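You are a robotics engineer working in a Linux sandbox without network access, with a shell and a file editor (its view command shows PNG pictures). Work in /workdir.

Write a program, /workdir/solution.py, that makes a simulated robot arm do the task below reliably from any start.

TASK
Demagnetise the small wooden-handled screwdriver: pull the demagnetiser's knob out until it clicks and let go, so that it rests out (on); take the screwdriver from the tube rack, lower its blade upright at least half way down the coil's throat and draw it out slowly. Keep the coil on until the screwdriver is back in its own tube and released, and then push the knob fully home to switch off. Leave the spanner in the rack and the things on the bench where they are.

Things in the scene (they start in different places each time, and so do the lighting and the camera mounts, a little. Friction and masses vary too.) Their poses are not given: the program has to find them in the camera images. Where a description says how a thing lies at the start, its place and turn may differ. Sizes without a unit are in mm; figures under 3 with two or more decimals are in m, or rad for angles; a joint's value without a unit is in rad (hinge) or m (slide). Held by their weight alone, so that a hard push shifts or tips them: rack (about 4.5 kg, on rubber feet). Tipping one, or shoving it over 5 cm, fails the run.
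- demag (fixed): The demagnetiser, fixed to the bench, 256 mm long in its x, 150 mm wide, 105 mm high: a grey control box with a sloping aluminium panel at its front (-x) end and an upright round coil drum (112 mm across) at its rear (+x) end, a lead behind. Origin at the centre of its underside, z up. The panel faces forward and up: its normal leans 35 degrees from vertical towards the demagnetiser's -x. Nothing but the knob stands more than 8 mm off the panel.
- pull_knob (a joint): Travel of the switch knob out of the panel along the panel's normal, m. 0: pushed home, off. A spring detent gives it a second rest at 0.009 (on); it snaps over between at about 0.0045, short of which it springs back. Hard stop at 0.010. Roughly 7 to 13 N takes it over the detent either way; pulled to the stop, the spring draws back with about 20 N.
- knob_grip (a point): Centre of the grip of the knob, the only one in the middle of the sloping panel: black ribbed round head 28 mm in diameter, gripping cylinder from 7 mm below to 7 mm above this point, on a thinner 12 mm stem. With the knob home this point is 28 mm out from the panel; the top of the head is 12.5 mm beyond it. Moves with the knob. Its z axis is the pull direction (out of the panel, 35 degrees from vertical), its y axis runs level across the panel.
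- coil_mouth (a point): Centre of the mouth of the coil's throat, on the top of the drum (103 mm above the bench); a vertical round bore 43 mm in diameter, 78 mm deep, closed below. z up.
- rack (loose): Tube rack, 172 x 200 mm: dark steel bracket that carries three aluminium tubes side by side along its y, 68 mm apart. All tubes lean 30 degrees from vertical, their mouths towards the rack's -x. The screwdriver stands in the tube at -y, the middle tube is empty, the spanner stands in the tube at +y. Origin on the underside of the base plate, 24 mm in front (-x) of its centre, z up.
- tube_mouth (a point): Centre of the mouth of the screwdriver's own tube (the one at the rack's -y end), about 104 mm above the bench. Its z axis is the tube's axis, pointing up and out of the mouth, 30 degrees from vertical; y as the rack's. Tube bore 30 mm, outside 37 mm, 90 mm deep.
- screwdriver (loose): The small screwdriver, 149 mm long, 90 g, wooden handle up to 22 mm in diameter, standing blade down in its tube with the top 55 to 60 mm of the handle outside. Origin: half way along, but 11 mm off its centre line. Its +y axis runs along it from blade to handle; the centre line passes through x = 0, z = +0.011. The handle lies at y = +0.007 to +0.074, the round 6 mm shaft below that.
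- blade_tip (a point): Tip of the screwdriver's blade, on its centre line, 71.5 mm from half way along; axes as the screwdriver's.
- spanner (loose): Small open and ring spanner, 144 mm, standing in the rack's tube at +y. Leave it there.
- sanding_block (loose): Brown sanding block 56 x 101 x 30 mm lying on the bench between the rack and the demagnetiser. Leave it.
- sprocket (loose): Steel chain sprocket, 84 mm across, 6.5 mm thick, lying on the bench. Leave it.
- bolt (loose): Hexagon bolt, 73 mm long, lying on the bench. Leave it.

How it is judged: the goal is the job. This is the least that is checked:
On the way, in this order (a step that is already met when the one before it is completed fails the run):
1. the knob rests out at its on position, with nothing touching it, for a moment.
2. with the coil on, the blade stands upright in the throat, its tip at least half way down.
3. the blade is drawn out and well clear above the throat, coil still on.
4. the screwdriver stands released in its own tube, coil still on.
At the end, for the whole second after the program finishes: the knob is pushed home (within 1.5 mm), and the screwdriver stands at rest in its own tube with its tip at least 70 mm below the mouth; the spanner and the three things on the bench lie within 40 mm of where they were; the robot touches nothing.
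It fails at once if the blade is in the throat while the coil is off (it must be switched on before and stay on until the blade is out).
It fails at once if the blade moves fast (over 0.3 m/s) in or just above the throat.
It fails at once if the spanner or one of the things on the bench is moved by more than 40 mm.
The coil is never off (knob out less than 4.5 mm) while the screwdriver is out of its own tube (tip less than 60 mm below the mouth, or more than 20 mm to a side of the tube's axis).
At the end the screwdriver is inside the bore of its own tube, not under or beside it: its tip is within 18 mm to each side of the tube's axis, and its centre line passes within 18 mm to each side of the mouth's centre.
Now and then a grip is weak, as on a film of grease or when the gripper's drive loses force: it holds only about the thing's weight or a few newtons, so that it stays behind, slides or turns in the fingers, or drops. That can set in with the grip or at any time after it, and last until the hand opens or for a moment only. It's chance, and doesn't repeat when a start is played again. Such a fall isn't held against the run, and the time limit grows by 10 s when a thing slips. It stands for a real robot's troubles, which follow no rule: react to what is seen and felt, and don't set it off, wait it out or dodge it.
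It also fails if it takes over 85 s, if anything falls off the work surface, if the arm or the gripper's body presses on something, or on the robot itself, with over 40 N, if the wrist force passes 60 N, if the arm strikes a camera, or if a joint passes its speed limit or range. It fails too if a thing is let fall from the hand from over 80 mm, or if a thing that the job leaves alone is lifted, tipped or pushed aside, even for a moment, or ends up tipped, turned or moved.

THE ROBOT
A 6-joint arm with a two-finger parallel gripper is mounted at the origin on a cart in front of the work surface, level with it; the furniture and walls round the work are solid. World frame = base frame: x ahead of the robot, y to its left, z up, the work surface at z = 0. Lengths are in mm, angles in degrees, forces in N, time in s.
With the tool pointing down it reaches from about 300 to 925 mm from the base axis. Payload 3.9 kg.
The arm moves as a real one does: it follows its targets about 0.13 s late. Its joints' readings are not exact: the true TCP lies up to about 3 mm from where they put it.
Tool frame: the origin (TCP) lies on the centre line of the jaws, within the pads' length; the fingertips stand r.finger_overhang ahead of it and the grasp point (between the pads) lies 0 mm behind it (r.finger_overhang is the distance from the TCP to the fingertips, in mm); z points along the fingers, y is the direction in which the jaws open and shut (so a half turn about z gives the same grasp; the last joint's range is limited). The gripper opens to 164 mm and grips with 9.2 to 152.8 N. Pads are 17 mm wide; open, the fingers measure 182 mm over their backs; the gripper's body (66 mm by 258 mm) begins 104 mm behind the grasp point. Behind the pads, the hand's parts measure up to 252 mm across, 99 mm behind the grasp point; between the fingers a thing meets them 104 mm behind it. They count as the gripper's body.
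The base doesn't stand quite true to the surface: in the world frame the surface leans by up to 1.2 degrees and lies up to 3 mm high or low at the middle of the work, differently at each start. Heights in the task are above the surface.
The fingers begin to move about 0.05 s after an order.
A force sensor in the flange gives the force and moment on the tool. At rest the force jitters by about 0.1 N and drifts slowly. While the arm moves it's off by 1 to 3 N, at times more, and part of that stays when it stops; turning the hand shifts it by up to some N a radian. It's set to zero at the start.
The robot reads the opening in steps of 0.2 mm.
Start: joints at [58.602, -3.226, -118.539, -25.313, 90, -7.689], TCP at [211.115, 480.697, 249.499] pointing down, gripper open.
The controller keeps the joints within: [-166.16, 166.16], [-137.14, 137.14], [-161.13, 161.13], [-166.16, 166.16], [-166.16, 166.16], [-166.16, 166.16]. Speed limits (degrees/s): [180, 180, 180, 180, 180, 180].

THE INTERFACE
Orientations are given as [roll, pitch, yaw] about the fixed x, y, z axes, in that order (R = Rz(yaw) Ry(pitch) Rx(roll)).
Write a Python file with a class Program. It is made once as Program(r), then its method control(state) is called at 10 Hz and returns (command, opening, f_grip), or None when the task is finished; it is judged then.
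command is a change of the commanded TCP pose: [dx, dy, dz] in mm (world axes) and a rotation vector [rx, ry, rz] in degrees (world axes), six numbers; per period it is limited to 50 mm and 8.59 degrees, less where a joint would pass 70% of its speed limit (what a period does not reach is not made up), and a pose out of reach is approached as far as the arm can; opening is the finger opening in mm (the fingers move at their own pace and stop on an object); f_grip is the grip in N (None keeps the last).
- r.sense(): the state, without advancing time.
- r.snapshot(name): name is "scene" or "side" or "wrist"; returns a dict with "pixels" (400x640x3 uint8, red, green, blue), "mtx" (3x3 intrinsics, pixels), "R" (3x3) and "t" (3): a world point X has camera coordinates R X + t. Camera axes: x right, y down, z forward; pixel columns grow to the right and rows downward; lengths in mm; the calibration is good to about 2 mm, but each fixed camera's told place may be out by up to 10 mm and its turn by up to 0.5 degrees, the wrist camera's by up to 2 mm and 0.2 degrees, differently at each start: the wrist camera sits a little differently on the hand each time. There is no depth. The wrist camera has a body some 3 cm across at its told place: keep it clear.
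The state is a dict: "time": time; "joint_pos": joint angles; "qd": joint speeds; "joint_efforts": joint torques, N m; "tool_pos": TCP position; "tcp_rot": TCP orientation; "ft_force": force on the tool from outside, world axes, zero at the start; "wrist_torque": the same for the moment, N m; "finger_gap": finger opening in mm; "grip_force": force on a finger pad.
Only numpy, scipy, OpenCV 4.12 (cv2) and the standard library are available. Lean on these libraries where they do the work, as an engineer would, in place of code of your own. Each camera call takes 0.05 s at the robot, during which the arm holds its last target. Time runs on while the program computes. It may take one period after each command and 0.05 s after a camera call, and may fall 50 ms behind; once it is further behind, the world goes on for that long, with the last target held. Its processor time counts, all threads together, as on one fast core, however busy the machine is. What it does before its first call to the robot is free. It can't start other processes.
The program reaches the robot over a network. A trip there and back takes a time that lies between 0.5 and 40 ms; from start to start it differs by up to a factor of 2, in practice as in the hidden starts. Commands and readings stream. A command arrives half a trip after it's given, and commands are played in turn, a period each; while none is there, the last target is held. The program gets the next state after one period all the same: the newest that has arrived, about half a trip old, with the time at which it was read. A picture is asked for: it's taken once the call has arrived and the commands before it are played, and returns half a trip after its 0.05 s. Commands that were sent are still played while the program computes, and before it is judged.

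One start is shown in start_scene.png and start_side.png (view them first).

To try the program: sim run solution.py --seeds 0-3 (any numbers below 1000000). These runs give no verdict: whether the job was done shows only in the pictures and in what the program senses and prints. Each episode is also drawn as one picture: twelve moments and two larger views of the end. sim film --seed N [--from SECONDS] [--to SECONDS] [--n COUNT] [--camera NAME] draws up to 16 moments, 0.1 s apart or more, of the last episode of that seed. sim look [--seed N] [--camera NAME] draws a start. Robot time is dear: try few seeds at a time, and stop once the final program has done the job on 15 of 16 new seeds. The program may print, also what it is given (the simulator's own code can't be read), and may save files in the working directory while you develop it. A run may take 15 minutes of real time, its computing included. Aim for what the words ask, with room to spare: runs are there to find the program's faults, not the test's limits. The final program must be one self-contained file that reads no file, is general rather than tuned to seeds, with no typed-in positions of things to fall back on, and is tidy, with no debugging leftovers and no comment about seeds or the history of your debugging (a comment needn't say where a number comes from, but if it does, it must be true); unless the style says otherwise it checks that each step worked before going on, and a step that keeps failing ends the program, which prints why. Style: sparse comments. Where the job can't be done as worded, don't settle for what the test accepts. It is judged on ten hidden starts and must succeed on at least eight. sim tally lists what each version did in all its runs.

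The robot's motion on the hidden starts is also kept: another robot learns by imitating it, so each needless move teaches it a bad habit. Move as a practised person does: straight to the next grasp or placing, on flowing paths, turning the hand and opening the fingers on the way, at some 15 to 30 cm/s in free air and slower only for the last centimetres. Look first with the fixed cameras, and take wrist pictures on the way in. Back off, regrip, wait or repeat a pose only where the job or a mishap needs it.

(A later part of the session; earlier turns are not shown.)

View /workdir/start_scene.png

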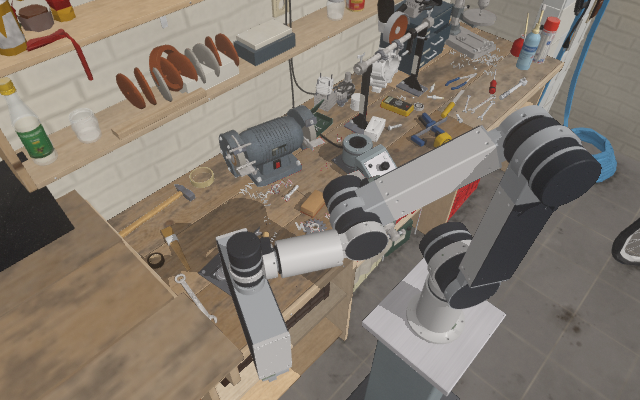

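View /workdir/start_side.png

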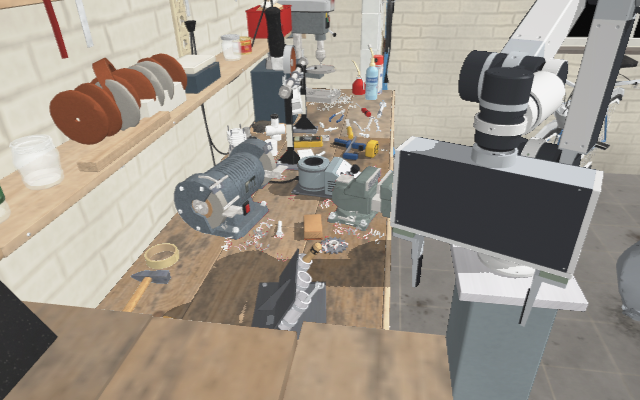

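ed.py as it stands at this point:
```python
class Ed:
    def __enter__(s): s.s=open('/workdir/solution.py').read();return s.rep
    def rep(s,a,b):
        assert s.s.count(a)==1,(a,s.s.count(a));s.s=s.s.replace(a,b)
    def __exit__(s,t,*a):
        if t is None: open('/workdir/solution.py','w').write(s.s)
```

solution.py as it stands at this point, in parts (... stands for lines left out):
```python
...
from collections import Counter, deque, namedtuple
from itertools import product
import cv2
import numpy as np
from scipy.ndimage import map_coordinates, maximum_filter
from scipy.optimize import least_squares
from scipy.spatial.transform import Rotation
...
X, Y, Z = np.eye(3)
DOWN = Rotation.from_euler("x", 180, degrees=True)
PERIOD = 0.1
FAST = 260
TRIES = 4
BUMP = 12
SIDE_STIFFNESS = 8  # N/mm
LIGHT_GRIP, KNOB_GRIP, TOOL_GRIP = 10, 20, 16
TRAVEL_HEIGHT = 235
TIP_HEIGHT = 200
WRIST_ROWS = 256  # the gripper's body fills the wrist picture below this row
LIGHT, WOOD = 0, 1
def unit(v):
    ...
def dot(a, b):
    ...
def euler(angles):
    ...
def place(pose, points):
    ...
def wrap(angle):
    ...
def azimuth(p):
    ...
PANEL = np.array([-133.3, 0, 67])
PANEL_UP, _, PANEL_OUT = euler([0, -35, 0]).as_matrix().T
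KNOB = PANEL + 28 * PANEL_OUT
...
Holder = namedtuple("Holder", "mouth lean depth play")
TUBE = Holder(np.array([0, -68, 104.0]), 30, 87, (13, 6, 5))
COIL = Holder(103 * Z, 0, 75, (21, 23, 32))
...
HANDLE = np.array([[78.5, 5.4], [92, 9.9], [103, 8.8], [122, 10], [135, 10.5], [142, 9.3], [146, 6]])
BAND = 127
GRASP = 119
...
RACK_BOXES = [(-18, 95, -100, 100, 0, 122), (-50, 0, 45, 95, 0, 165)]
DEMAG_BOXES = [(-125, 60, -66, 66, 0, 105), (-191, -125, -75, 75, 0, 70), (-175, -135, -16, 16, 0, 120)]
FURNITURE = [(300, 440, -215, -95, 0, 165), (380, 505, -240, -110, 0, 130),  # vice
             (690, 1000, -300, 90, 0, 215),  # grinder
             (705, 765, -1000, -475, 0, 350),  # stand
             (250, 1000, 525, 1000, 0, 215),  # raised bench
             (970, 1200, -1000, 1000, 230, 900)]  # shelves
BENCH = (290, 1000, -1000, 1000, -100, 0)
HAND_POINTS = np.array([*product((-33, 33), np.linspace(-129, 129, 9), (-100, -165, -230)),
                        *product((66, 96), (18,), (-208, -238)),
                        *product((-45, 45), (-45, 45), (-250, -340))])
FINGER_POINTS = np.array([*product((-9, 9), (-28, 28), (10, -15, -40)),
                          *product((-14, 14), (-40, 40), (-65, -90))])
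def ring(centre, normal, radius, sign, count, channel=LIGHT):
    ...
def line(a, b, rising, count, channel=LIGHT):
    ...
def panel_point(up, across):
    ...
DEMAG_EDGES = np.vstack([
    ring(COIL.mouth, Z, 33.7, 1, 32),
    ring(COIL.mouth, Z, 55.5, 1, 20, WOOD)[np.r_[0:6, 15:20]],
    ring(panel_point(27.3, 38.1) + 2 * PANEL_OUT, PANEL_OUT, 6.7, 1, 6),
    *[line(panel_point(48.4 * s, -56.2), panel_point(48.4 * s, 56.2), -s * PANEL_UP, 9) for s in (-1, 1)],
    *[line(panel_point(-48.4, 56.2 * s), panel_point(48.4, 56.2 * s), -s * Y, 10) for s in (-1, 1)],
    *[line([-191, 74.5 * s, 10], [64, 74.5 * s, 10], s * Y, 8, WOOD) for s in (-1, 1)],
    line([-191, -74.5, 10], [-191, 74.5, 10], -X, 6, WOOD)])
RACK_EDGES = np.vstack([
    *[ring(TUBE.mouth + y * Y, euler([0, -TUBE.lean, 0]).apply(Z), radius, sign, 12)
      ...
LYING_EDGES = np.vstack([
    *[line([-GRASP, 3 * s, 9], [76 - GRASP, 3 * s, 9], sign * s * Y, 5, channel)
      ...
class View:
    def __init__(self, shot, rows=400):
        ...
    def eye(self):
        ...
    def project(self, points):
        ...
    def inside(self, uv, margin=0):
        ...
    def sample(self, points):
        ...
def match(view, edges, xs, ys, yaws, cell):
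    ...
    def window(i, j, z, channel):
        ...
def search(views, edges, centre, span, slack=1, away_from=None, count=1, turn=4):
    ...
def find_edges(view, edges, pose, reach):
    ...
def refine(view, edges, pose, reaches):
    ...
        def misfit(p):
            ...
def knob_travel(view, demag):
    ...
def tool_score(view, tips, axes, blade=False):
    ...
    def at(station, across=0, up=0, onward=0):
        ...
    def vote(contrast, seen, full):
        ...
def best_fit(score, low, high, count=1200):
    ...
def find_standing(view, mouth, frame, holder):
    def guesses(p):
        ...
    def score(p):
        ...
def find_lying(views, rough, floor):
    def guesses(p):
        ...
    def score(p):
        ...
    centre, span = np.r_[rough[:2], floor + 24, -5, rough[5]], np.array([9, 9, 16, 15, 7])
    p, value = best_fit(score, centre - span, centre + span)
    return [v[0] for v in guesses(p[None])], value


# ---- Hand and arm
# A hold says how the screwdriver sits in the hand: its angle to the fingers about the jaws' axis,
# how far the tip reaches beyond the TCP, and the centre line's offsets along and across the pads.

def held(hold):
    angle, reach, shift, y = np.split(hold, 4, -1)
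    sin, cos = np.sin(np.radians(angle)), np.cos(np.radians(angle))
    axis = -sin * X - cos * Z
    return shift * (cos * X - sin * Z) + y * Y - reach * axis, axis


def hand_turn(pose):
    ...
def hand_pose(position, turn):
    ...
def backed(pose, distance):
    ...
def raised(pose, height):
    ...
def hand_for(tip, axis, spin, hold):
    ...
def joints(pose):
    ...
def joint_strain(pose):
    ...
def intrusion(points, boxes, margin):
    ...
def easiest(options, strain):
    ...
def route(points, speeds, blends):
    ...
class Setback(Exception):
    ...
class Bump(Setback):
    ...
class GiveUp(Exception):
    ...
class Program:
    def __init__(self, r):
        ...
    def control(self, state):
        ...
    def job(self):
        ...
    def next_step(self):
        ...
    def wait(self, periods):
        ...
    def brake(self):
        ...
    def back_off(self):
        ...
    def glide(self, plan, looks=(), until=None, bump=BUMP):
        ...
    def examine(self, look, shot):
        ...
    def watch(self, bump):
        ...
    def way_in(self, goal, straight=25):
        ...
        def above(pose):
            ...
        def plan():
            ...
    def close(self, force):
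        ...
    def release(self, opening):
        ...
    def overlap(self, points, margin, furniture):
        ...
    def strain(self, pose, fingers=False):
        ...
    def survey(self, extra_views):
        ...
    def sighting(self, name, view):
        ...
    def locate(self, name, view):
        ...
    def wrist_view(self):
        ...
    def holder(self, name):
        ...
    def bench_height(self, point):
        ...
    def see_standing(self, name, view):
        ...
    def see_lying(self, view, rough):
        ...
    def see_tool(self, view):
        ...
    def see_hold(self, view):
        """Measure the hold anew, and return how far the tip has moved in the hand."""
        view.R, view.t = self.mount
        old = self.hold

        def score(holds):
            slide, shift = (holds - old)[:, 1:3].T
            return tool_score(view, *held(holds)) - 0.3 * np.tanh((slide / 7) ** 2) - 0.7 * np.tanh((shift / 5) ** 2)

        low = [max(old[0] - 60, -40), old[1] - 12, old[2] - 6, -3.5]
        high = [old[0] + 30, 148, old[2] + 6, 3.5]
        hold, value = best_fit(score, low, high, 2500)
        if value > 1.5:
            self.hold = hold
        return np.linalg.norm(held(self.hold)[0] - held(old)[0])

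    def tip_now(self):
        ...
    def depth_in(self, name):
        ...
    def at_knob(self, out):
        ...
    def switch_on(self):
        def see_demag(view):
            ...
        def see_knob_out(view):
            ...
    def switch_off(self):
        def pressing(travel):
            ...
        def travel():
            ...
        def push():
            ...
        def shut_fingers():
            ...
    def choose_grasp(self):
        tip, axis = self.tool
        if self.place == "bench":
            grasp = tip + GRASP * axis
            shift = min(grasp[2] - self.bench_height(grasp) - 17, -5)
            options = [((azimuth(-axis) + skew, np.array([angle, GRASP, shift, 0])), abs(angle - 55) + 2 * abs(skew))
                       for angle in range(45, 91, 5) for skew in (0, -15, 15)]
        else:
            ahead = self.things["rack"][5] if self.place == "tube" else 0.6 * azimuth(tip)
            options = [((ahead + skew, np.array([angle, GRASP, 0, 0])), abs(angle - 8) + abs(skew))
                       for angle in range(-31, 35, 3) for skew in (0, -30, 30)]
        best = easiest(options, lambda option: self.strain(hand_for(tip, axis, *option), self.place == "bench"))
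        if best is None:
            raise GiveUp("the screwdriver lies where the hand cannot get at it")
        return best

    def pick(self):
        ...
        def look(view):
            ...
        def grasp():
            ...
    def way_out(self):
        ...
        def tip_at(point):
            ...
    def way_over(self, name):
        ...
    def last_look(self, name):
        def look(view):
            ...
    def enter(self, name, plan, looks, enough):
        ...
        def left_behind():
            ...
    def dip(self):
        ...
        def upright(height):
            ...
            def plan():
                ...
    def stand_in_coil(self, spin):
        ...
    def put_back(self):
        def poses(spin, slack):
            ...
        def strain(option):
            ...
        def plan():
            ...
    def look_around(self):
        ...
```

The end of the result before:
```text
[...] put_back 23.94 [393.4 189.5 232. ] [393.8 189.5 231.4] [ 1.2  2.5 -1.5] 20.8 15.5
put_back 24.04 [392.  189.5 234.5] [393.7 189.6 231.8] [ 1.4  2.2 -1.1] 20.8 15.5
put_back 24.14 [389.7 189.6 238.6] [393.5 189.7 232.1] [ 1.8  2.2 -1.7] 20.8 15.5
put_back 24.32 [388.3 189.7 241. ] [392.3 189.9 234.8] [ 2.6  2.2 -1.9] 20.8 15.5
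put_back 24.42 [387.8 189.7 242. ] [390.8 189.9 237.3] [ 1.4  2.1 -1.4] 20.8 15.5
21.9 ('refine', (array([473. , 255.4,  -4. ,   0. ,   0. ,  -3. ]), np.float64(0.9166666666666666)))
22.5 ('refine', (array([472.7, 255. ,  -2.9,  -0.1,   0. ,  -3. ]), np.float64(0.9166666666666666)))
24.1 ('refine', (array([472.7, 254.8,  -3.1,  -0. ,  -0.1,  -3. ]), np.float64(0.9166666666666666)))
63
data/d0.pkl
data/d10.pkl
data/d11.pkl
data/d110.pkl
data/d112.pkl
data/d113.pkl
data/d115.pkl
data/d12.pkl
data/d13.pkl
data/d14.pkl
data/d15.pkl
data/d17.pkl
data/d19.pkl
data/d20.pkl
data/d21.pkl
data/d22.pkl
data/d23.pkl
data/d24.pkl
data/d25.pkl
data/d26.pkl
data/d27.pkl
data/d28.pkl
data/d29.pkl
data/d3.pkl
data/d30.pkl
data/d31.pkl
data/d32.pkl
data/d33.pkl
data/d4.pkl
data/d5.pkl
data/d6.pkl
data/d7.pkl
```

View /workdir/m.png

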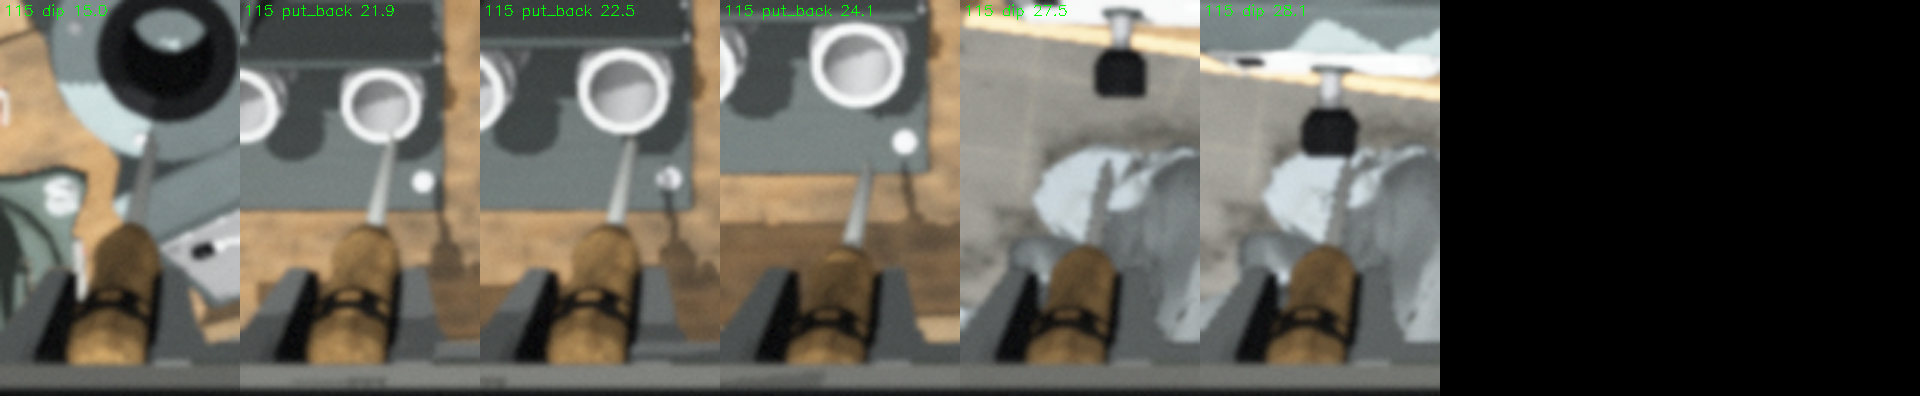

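```bash
cd /workdir && cat util.py | head -40; cat > hs.py <<'E'
from util import readlog
import solution as S, numpy as np, glob, pickle, re
D={}
for p in sorted(glob.glob('data/d*.pkl'),key=lambda p:int(re.findall(r'\d+',p)[0])):
    log,pics=readlog(p)
    if not log: continue
    s=int(re.findall(r'\d+',p)[0]); o=[]
    for n,tag,c,st,pose in pics:
        if n=='wrist' and tag in('dip','put_back') and 17<st['finger_gap']<24 and st['grip_force']>5: o.append((tag,st['time'],c,st))
    # mount from a resting picture
    rest=[(c,st) for n,tag,c,st,pose in pics if n=='wrist' and tag=='switch_on' and np.abs(st['qd']).max()<3]
    allw=[(np.abs(st['qd']).max(),c,st) for n,tag,c,st,pose in pics if n=='wrist']
    _,c,st=min(allw,key=lambda x:x[0])
    mount=(c['R']@S.euler(st['tcp_rot']).as_matrix(),c['R']@st['tool_pos']+c['t'])
    D[s]=(mount,o); print(s,len(o),round(_,2),mount[1].round(1))
pickle.dump(D,open('data/holds.pk','wb'))
E
python3 hs.py
```

```text
import numpy as np,cv2,pickle
def load(s): return pickle.load(open(f'/workdir/data/start_{s}.pkl','rb'))
def proj(c,X):
    p=(np.asarray(X,float)@c['R'].T+c['t'])@c['mtx'].T
    return p[...,:2]/p[...,2:]
def ortho(c,z,x0=250,x1=950,y0=-600,y1=600,res=1.):
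    xs=np.arange(x1,x0,-res);ys=np.arange(y1,y0,-res)
    Y,X=np.meshgrid(ys,xs);P=np.stack([X,Y,np.full_like(X,z)],-1)
    p=proj(c,P).astype(np.float32)
    return cv2.remap(c['pixels'],p[...,0],p[...,1],cv2.INTER_CUBIC)[...,::-1].copy()

def readlog(p):
    f=open(p,'rb');d={'log':[],'pic':[],'txt':[]}
    while True:
        try: k,x=pickle.load(f)
        except Exception: return d['log'],d['pic']
        d[k].append(x)
0 4 16.15 [-18.   26.9 237. ]
3 3 15.74 [-18.   26.7 237.5]
4 5 0.3 [-18.   27.2 235.5]
5 4 0.07 [-18.   27.2 235.6]
6 2 0.13 [-18.   27.2 235.5]
7 1 0.33 [-18.   27.2 235.5]
10 4 0.17 [-18.   27.2 235.6]
11 4 0.08 [-18.   27.2 235.5]
12 4 5.3 [-18.   27.  235.9]
13 2 0.22 [-18.   27.1 235.5]
14 1 0.26 [-18.1  27.2 235.5]
15 4 5.08 [-18.   27.4 235. ]
17 4 2.34 [-18.   27.2 235.6]
19 4 5.66 [-18.   27.3 235.1]
20 4 10.26 [-18.   27.6 234.7]
21 4 5.32 [-18.   27.5 234.7]
22 3 0.18 [-18.   27.2 235.5]
23 4 5.27 [-18.   27.5 234.7]
24 4 10.81 [-17.8  27.8 235.6]
25 4 4.58 [-18.   27.4 234.9]
26 5 4.51 [-18.1  27.4 235.1]
27 4 8.66 [-18.1  27.4 234.9]
28 4 6.22 [-18.3  27.2 235.5]
29 4 6.14 [-17.9  27.3 235.1]
30 4 6.09 [-18.   27.4 234.9]
31 4 6.9 [-18.1  27.4 234.9]
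32 4 7.43 [-18.   27.3 235.1]
33 4 5.41 [-17.9  27.3 234.9]
110 4 6.75 [-17.9  27.3 234.6]
112 4 4.92 [-18.   27.4 235. ]
113 4 5.11 [-18.   27.5 234.8]
115 9 1.38 [-18.2  27.1 235.2]
```

```bash
cd /workdir && cat > he.py <<'E'
import solution as S, numpy as np, pickle, cv2, types, sys
np.set_printoptions(precision=1,suppress=True,linewidth=200)
D=pickle.load(open('data/holds.pk','rb')); M=D[5][0]
ims=[]
for s,(m,o) in D.items():
    P=types.SimpleNamespace(mount=M,hold=np.array([14. if s in(110,115) else 8.,119,0,0]),y_known=False)
    out=[]
    for tag,t,c,st in o:
        v=S.View(c,S.WRIST_ROWS); mv=S.Program.see_hold(P,v)
        out.append('%s%4.1f %5.1f %4.1f %4.1f%s'%(tag[0],*P.hold,'*' if mv>6 else ' '))
        im=cv2.resize(c['pixels'][140:262,270:330,::-1],None,fx=2,fy=2,interpolation=cv2.INTER_CUBIC)
        tip,ax=S.held(P.hold)
        for d in(0,78.5):
            u=(v.project(tip+d*ax)-[270,140])*2+.5; cv2.circle(im,tuple(u.round().astype(int)),2,(0,0,255),-1)
        cv2.putText(im,'%d %.0f'%(s,P.hold[0]),(2,12),0,.45,(0,255,0)); ims.append(im)
    print(s,' | '.join(out))
ims+= [ims[0]*0]*(-len(ims)%16)
cv2.imwrite('m.png',np.vstack([np.hstack(ims[i:i+16]) for i in range(0,len(ims),16)]))
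E
python3 he.py
```

View /workdir/m.png

```text
0 d 8.9 118.3 -0.1  0.2  | d 9.4 117.6  0.3  0.3  | d 9.6 117.6 -0.1  0.4  | p 8.8 118.5  0.0 -0.6 
3 d34.9 118.9 -0.1 -0.6* | d34.0 119.5 -0.5 -1.0  | p34.8 119.4 -0.9 -0.1 
4 d 8.5 116.6  0.1 -0.6  | d 8.6 116.4  0.1 -0.8  | d 8.6 116.3 -0.1  0.2  | p 8.5 116.3  0.2 -0.9  | p 8.4 116.0  0.2 -0.7 
5 d 9.2 118.2  0.5 -0.4  | d 8.8 117.6  0.5  0.1  | p 6.9 118.5  1.1 -0.1  | p 6.4 118.1  1.1  0.2 
6 d 9.4 118.2 -0.3 -0.4  | d 9.2 118.0 -0.1  0.1 
7 d 8.7 118.6 -0.1 -0.8 
10 d 9.6 118.8 -0.1 -1.8  | d 9.7 117.7  0.5 -1.5  | p10.0 117.4  0.5 -2.2  | p 9.9 117.2  0.3 -1.9 
11 d 7.9 117.3 -0.5 -0.2  | d 7.5 116.9 -0.5  0.0  | p 7.8 120.0  1.0  0.0  | p 7.9 119.5  1.2  0.8 
12 d24.8 118.2  0.2 -1.2* | d24.6 118.2  0.4 -1.1  | p 8.8 116.9  0.1 -0.5* | p 9.0 116.6  0.2 -0.6 
13 d 9.6 119.6 -0.0  0.5  | d 9.7 118.8  0.3  0.9 
14 d10.0 117.9 -0.1 -0.6 
15 d 4.4 116.3 -0.9 -2.5* | d 2.9 116.2 -1.5 -1.7  | p 2.3 116.7 -1.5 -2.3  | p 3.4 116.7 -1.6 -2.4 
17 d 8.6 117.9 -0.3 -0.7  | d 8.6 118.4 -0.7 -0.5  | p 8.1 118.0 -0.3 -1.5  | p 8.7 117.9 -0.3 -0.7 
19 d 9.9 117.2 -0.5 -2.2  | d 9.8 116.1 -0.1 -1.7  | p 9.8 115.3  0.3 -1.9  | p10.3 114.6  0.4 -1.8 
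20 d21.0 119.0  0.3 -0.7* | d20.4 118.4  0.6 -0.2  | p20.8 118.3  0.8 -0.5  | p21.5 119.0  0.5 -0.4 
21 d10.3 118.4 -0.6 -0.7  | d 9.9 118.6 -0.8 -0.5  | p 9.6 118.4 -0.6 -1.2  | p10.5 118.8 -0.8 -0.6 
22 d 7.9 117.5 -0.5 -0.6  | p 8.1 117.7 -0.7  0.4  | p10.4 116.5 -1.6  0.3 
23 d 9.1 118.0  0.1 -0.7  | d 8.9 118.2 -0.0 -0.5  | p 9.3 117.9 -0.1 -0.6  | p10.0 118.2 -0.2 -0.4 
24 d 4.2 118.2 -1.0 -2.4* | d 2.7 116.2 -0.4 -1.9  | p 1.9 116.0 -0.4 -1.8  | p 2.2 116.2 -0.4 -1.8 
25 d10.2 118.1 -0.7 -2.2  | d 9.3 118.1 -0.3 -2.1  | p 6.9 118.2 -0.6 -2.4  | p 7.4 118.4 -0.7 -2.4 
26 d10.8 117.9 -0.3 -1.4  | d 5.4 116.1 -0.6 -0.7* | d 5.3 116.2 -0.8 -0.6  | p 5.7 115.6 -0.6 -1.2  | p 5.8 115.3 -0.6 -1.0 
27 d 8.6 118.5  0.1  0.5  | d 8.8 118.0  0.2  1.0  | p 8.6 117.5  0.5  0.4  | p 8.9 116.9  0.9  0.6 
28 d 9.6 118.0  0.2 -1.5  | d 9.8 117.4  0.2 -1.3  | p 9.5 117.2  0.6 -1.5  | p 9.9 116.6  0.7 -1.4 
29 d 9.7 117.7 -0.3 -0.8  | d10.0 117.4 -0.3 -0.5  | p 9.4 116.9  0.1 -1.0  | p 9.6 117.1 -0.1 -0.6 
30 d 9.1 116.6 -0.4 -0.6  | d 9.0 117.0 -0.5 -0.4  | p 8.7 116.9 -0.2 -0.7  | p 9.4 116.6 -0.2 -0.5 
31 d 8.6 118.4  0.0  1.0  | d 8.7 117.6  0.5  1.0  | p 8.7 116.8  0.7  1.0  | p 9.5 117.4  0.6  1.1 
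32 d13.0 116.8  0.1 -1.0* | d13.1 116.3  0.1 -1.0  | p13.0 115.9  0.7 -1.2  | p13.2 116.3  0.5 -1.2 
33 d10.8 118.3 -0.9 -1.4  | d10.7 117.7 -0.8 -0.5  | p11.1 118.4 -1.1 -1.5  | p11.2 117.4 -0.5 -1.3 
110 d20.5 118.8  1.0 -1.0* | d19.8 119.4  0.8 -0.8  | p20.4 120.1 -0.1 -0.9  | p20.0 118.9  0.9 -0.6 
112 d 8.2 117.6 -0.7  0.1  | d 8.1 116.9 -0.7  0.4  | p 8.4 116.3 -0.4  0.3  | p 8.3 115.0  0.2  0.5 
113 d 8.3 117.1 -0.1 -0.7  | d 8.3 116.7 -0.1  0.2  | p 8.3 116.7  0.2 -0.6  | p 8.5 117.0 -0.1 -0.6 
115 d15.0 118.7 -0.6 -0.4  | d16.5 119.3 -0.5 -0.7  | p21.7 120.4 -0.1 -2.4* | p21.5 120.5 -0.4 -2.1  | p46.2 120.1 -0.2 -2.0* | d12.0 108.9 -1.1  0.0* | d12.2 108.5 -0.7 -0.6  | p 8.1 114.2  0.7 -0.8* | p 8.2 114.5  0.7 -0.5
```

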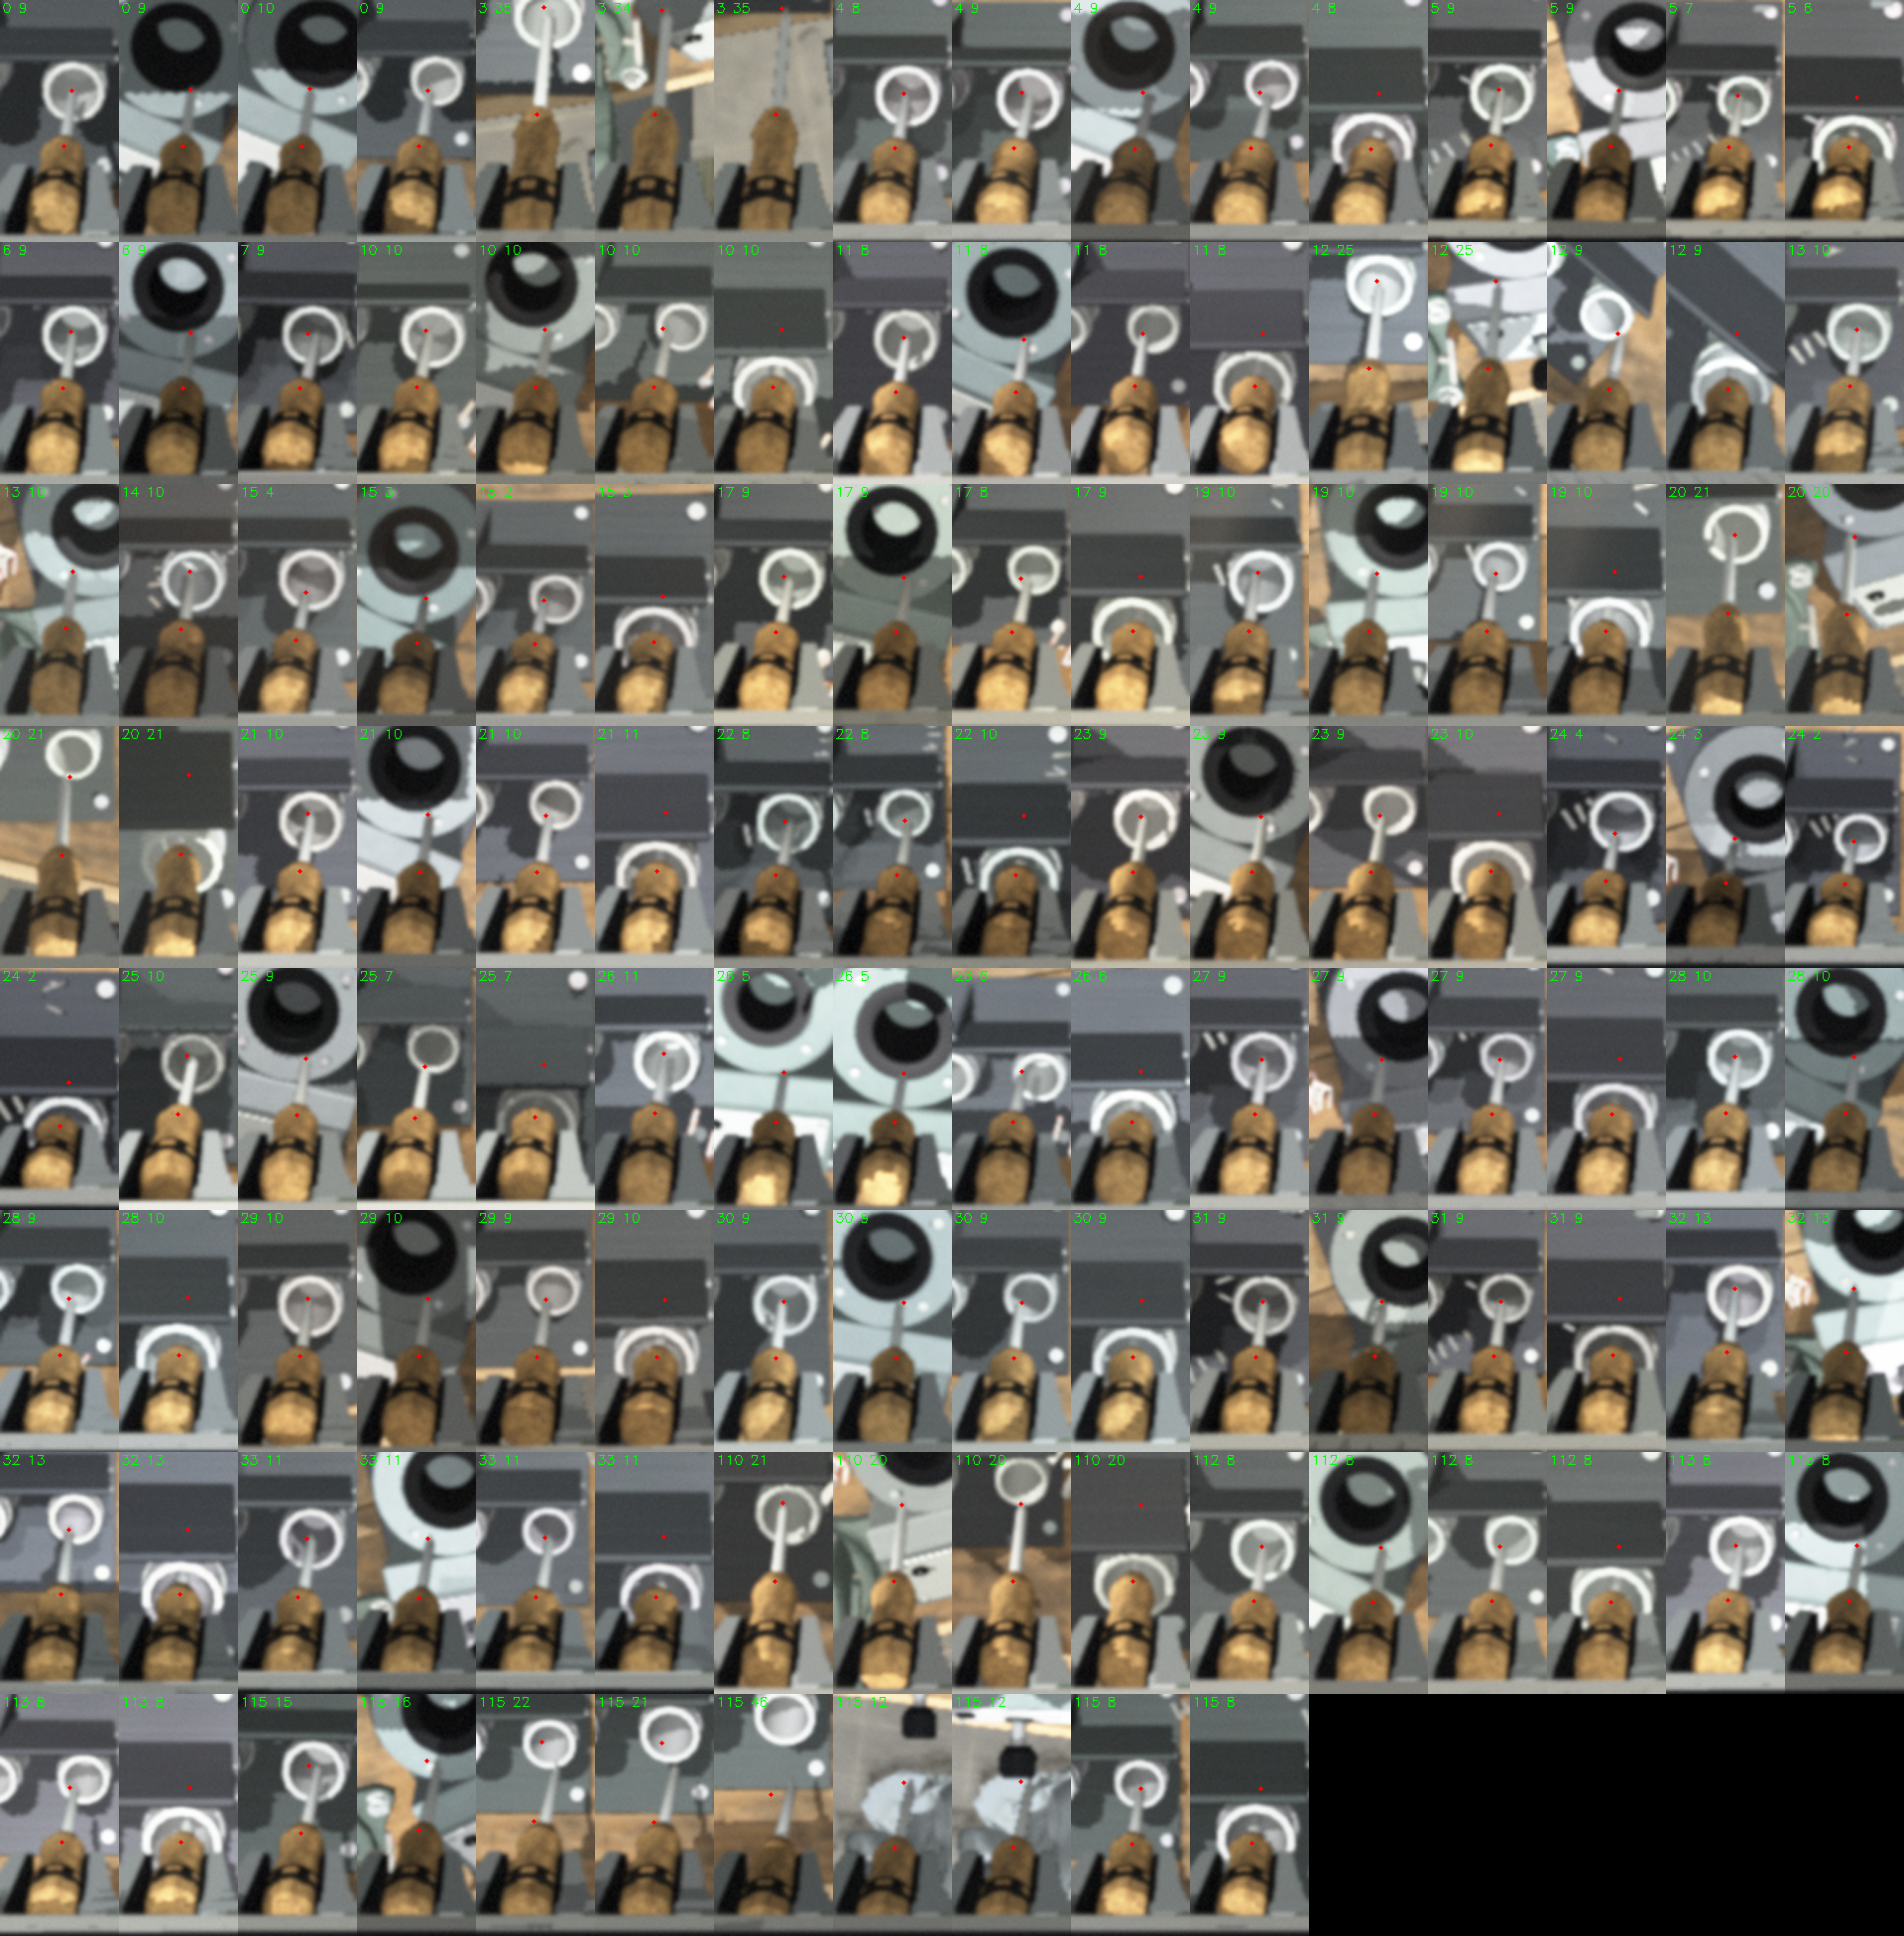

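```bash
cd /workdir && cp solution.py sol_v94.py && python3 - <<'E'
from ed import Ed
with Ed() as rep:
    rep("""# how far the tip reaches beyond the TCP, and the centre line's offsets along and across the pads.
""","""# how far the tip reaches beyond the TCP, the centre line's offsets along and across the pads, and
# its skew towards one pad.
""")
    rep("angle, reach, shift, y = np.split(hold, 4, -1)","angle, reach, shift, y, skew = np.split(hold, 5, -1)")
    rep("axis = -sin * X - cos * Z\n","axis = unit(-sin * X - cos * Z + np.radians(skew) * Y)\n")
    rep("""            slide, shift = (holds - old)[:, 1:3].T
            return tool_score(view, *held(holds)) - 0.3 * np.tanh((slide / 7) ** 2) - 0.7 * np.tanh((shift / 5) ** 2)
""","""            change = np.tanh(((holds - old) / [8, 7, 5, 4, 6]) ** 2) @ [0.2, 0.3, 0.7, 0.3, 0.3]
            return tool_score(view, *held(holds), blade=True) - change
""")
    rep("old[2] - 6, -3.5]","old[2] - 6, -3.5, -5]")
    rep("old[2] + 6, 3.5]","old[2] + 6, 3.5, 5]")
    rep("np.array([angle, GRASP, shift, 0])","np.r_[angle, GRASP, shift, 0, 0]")
    rep("np.array([angle, GRASP, 0, 0])","np.r_[angle, GRASP, 0, 0, 0]")
s=open('he.py').read()
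s=s.replace("119,0,0]","119,0,0,0]").replace("%4.1f %4.1f%s","%4.1f %4.1f %4.1f%s").replace("14. if s in(110,115) else 8.","{110:17.,115:14.,3:34.,12:23.,20:20.,32:11.}.get(s,8.)")
open('he.py','w').write(s)
E
python3 he.py
```

View /workdir/m.png

```text
0 d 9.0 117.5  0.4 -0.5  0.1  | d 9.0 115.2  1.4  0.9 -0.1  | d 9.3 114.6  1.7  0.9 -0.6  | p 8.3 114.7  1.9 -0.2 -0.7 
3 d33.9 118.3  0.8 -0.7 -1.0  | d33.6 117.4  2.0 -0.7 -1.2  | p32.7 115.5  4.2 -0.9 -2.5 
4 d 8.3 117.4 -0.1 -0.9 -0.2  | d 7.6 116.8 -0.2 -0.8 -1.9  | d 7.0 117.5 -0.6  0.1 -5.0* | p 7.8 116.5  0.1 -1.0 -2.1* | p 8.4 117.0 -0.2 -1.0 -1.4 
5 d 9.3 120.3 -0.6 -0.6 -1.3  | d 9.0 118.4  0.1 -0.6  2.5* | p 5.8 119.5  0.7 -0.4 -1.2* | p 6.5 119.6  0.4  0.4 -1.0 
6 d10.1 118.4 -0.2 -0.3 -0.7  | d 9.1 119.7 -1.0  0.0  2.6*
7 d 8.3 119.2 -0.4 -0.8 -0.6 
10 d 8.8 116.6  1.0 -1.6 -1.8  | d 9.1 116.0  1.3 -1.5 -1.9  | p 9.3 115.9  1.2 -1.8 -1.0  | p 9.4 115.2  1.3 -1.6 -2.1 
11 d 8.8 117.9 -0.7 -0.2 -0.7  | d 7.2 116.8 -0.4 -0.1 -0.2  | p 6.9 119.3  1.4  0.2  0.7  | p 7.0 118.4  2.0  1.0  0.4 
12 d23.9 117.8  0.4 -0.9 -0.8  | d24.6 118.5  0.1 -1.6  2.2* | p 8.1 117.1 -0.0 -0.6 -0.9* | p 9.0 115.7  0.7 -0.6 -0.3 
13 d10.2 117.7  1.0  1.0 -0.6* | d 8.6 116.1  1.5  0.4  3.2*
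14 d10.7 117.2  0.1 -0.7 -1.6*
15 d 4.3 116.2 -0.9 -2.5 -0.3* | d 1.2 114.7 -1.2 -1.2 -2.8* | p 1.6 115.4 -1.0 -1.8 -0.2* | p 2.6 118.1 -1.8 -2.2 -0.5 
17 d 7.8 117.7 -0.2 -0.8 -1.0  | d 8.1 116.9  0.0 -0.6 -1.4  | p 7.3 116.0  0.7 -1.0 -1.0  | p 8.0 115.9  0.7 -0.7 -0.6 
19 d10.9 115.5  0.6 -1.8  0.9* | d 9.9 116.2  0.0 -1.8  0.2  | p 9.9 115.6  0.1 -2.0  0.6  | p10.7 115.9 -0.4 -2.0  0.5 
20 d21.3 119.0  0.4 -0.7 -0.2  | d21.2 119.6 -0.3 -0.7 -0.2  | p20.9 119.8 -0.2 -0.6  0.2  | p21.8 120.1 -0.5 -0.6  1.1 
21 d 9.8 118.3 -0.6 -0.7 -0.5  | d-18.4 114.2  2.7  0.6  0.9* | p 8.8 112.0  2.7 -0.4 -0.4* | p-18.7 130.7  3.2  0.1  2.3*
22 d 8.1 119.9 -1.8 -0.2 -1.9  | p 7.6 121.4 -2.5  0.2  0.0  | p 9.3 117.7 -2.3  0.8 -0.2 
23 d 9.1 117.9 -0.0 -0.6  0.1  | d 8.7 119.2 -0.3 -0.7  0.5  | p 7.9 117.4  0.4 -0.6  0.7  | p-18.3 116.9  2.9  0.3  1.6*
24 d 2.9 116.6 -0.5 -2.2 -0.1* | d 2.5 114.6  0.2 -2.8  4.2* | p 1.5 112.9  0.4 -2.1  1.9  | p 1.9 113.8  0.2 -1.9  0.7 
25 d10.4 117.2 -0.1 -1.5 -1.4  | d 9.3 116.7  0.2 -1.9 -0.6  | p 6.1 115.5  0.6 -2.1 -0.2* | p 7.2 115.4  0.6 -2.0  0.3 
26 d10.2 116.8  0.3 -1.3  0.6  | d-18.4 116.1  2.6 -0.2  2.1* | d-18.3 115.3  2.8 -0.1  1.4  | p 6.0 110.7  1.5 -0.7  1.6* | p 6.0 110.9  1.4 -0.5  1.3 
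27 d 9.6 119.0 -0.0  0.4 -0.7  | d 8.7 118.6 -0.2  0.9 -0.0  | p 8.2 118.6 -0.3  0.9 -0.5  | p 9.1 118.9  0.0  0.4 -0.7 
28 d10.0 118.9 -0.0 -1.5 -0.8  | d 9.8 118.0  0.0 -1.0 -0.5  | p 7.9 116.7  0.8 -1.5 -1.2  | p 9.9 116.3  0.8 -1.2  0.3 
29 d 9.0 116.8  0.1 -0.8 -0.3  | d 9.1 116.1  0.6 -0.6  0.0  | p 8.9 114.8  1.1 -0.7 -0.3  | p 8.9 114.1  1.3 -0.5 -0.1 
30 d 9.6 116.4 -0.0 -0.7 -0.1  | d 8.0 117.5 -0.5 -0.5 -2.3* | p 7.7 115.6  0.2 -0.7 -0.9  | p 9.0 115.2  0.5 -0.5  0.7 
31 d 9.5 118.4  0.4  1.3 -0.4  | d 8.8 118.6 -0.1  0.9  0.6  | p 8.8 116.9  0.6  1.2  0.1  | p 9.0 118.0  0.4  1.6 -0.7 
32 d13.4 117.8 -0.3 -1.6 -0.6  | d12.9 115.4  0.5 -1.6  1.9  | p13.2 114.7  1.4 -1.1 -0.6  | p12.8 114.1  1.8 -0.9 -0.5 
33 d11.4 117.0 -0.2 -1.1 -2.1* | d-18.5 113.5  2.1  0.0  1.3* | p 9.8 112.8  1.6  0.1 -0.3* | p10.7 113.3  1.6 -0.4 -0.7 
110 d20.2 118.9  0.8 -0.7  0.5* | d19.7 119.7  0.5 -0.9  1.0  | p20.7 119.1  0.7 -0.9  0.3  | p20.1 118.1  1.4 -0.8  0.5 
112 d 7.8 113.0  1.3  0.4 -0.3* | d 7.6 114.5  0.5  1.2 -0.5  | p 8.2 114.0  0.7  0.9  1.1  | p 7.7 112.5  1.1  1.4  0.3 
113 d 8.3 117.6 -0.5 -0.6  0.4  | d 6.4 119.0 -1.4  0.1 -4.1* | p 7.8 119.6 -1.2 -1.0 -1.0* | p 8.1 118.6 -0.8 -0.8 -0.8 
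115 d14.0 118.2 -0.3 -0.9 -1.9  | d16.1 118.9 -0.3 -0.9  0.4* | p15.0 116.3  0.7 -0.6 -3.0* | p14.8 115.2  1.6 -0.2 -3.2  | p11.5 107.6 -0.0 -0.3 -2.2* | d-19.5 107.3 -2.5 -0.2  1.2* | d-19.7 104.3 -2.6 -0.5  1.7  | p 8.7 121.4 -2.7 -1.5  1.6* | p 9.0 121.3 -2.7 -0.9  0.8
```

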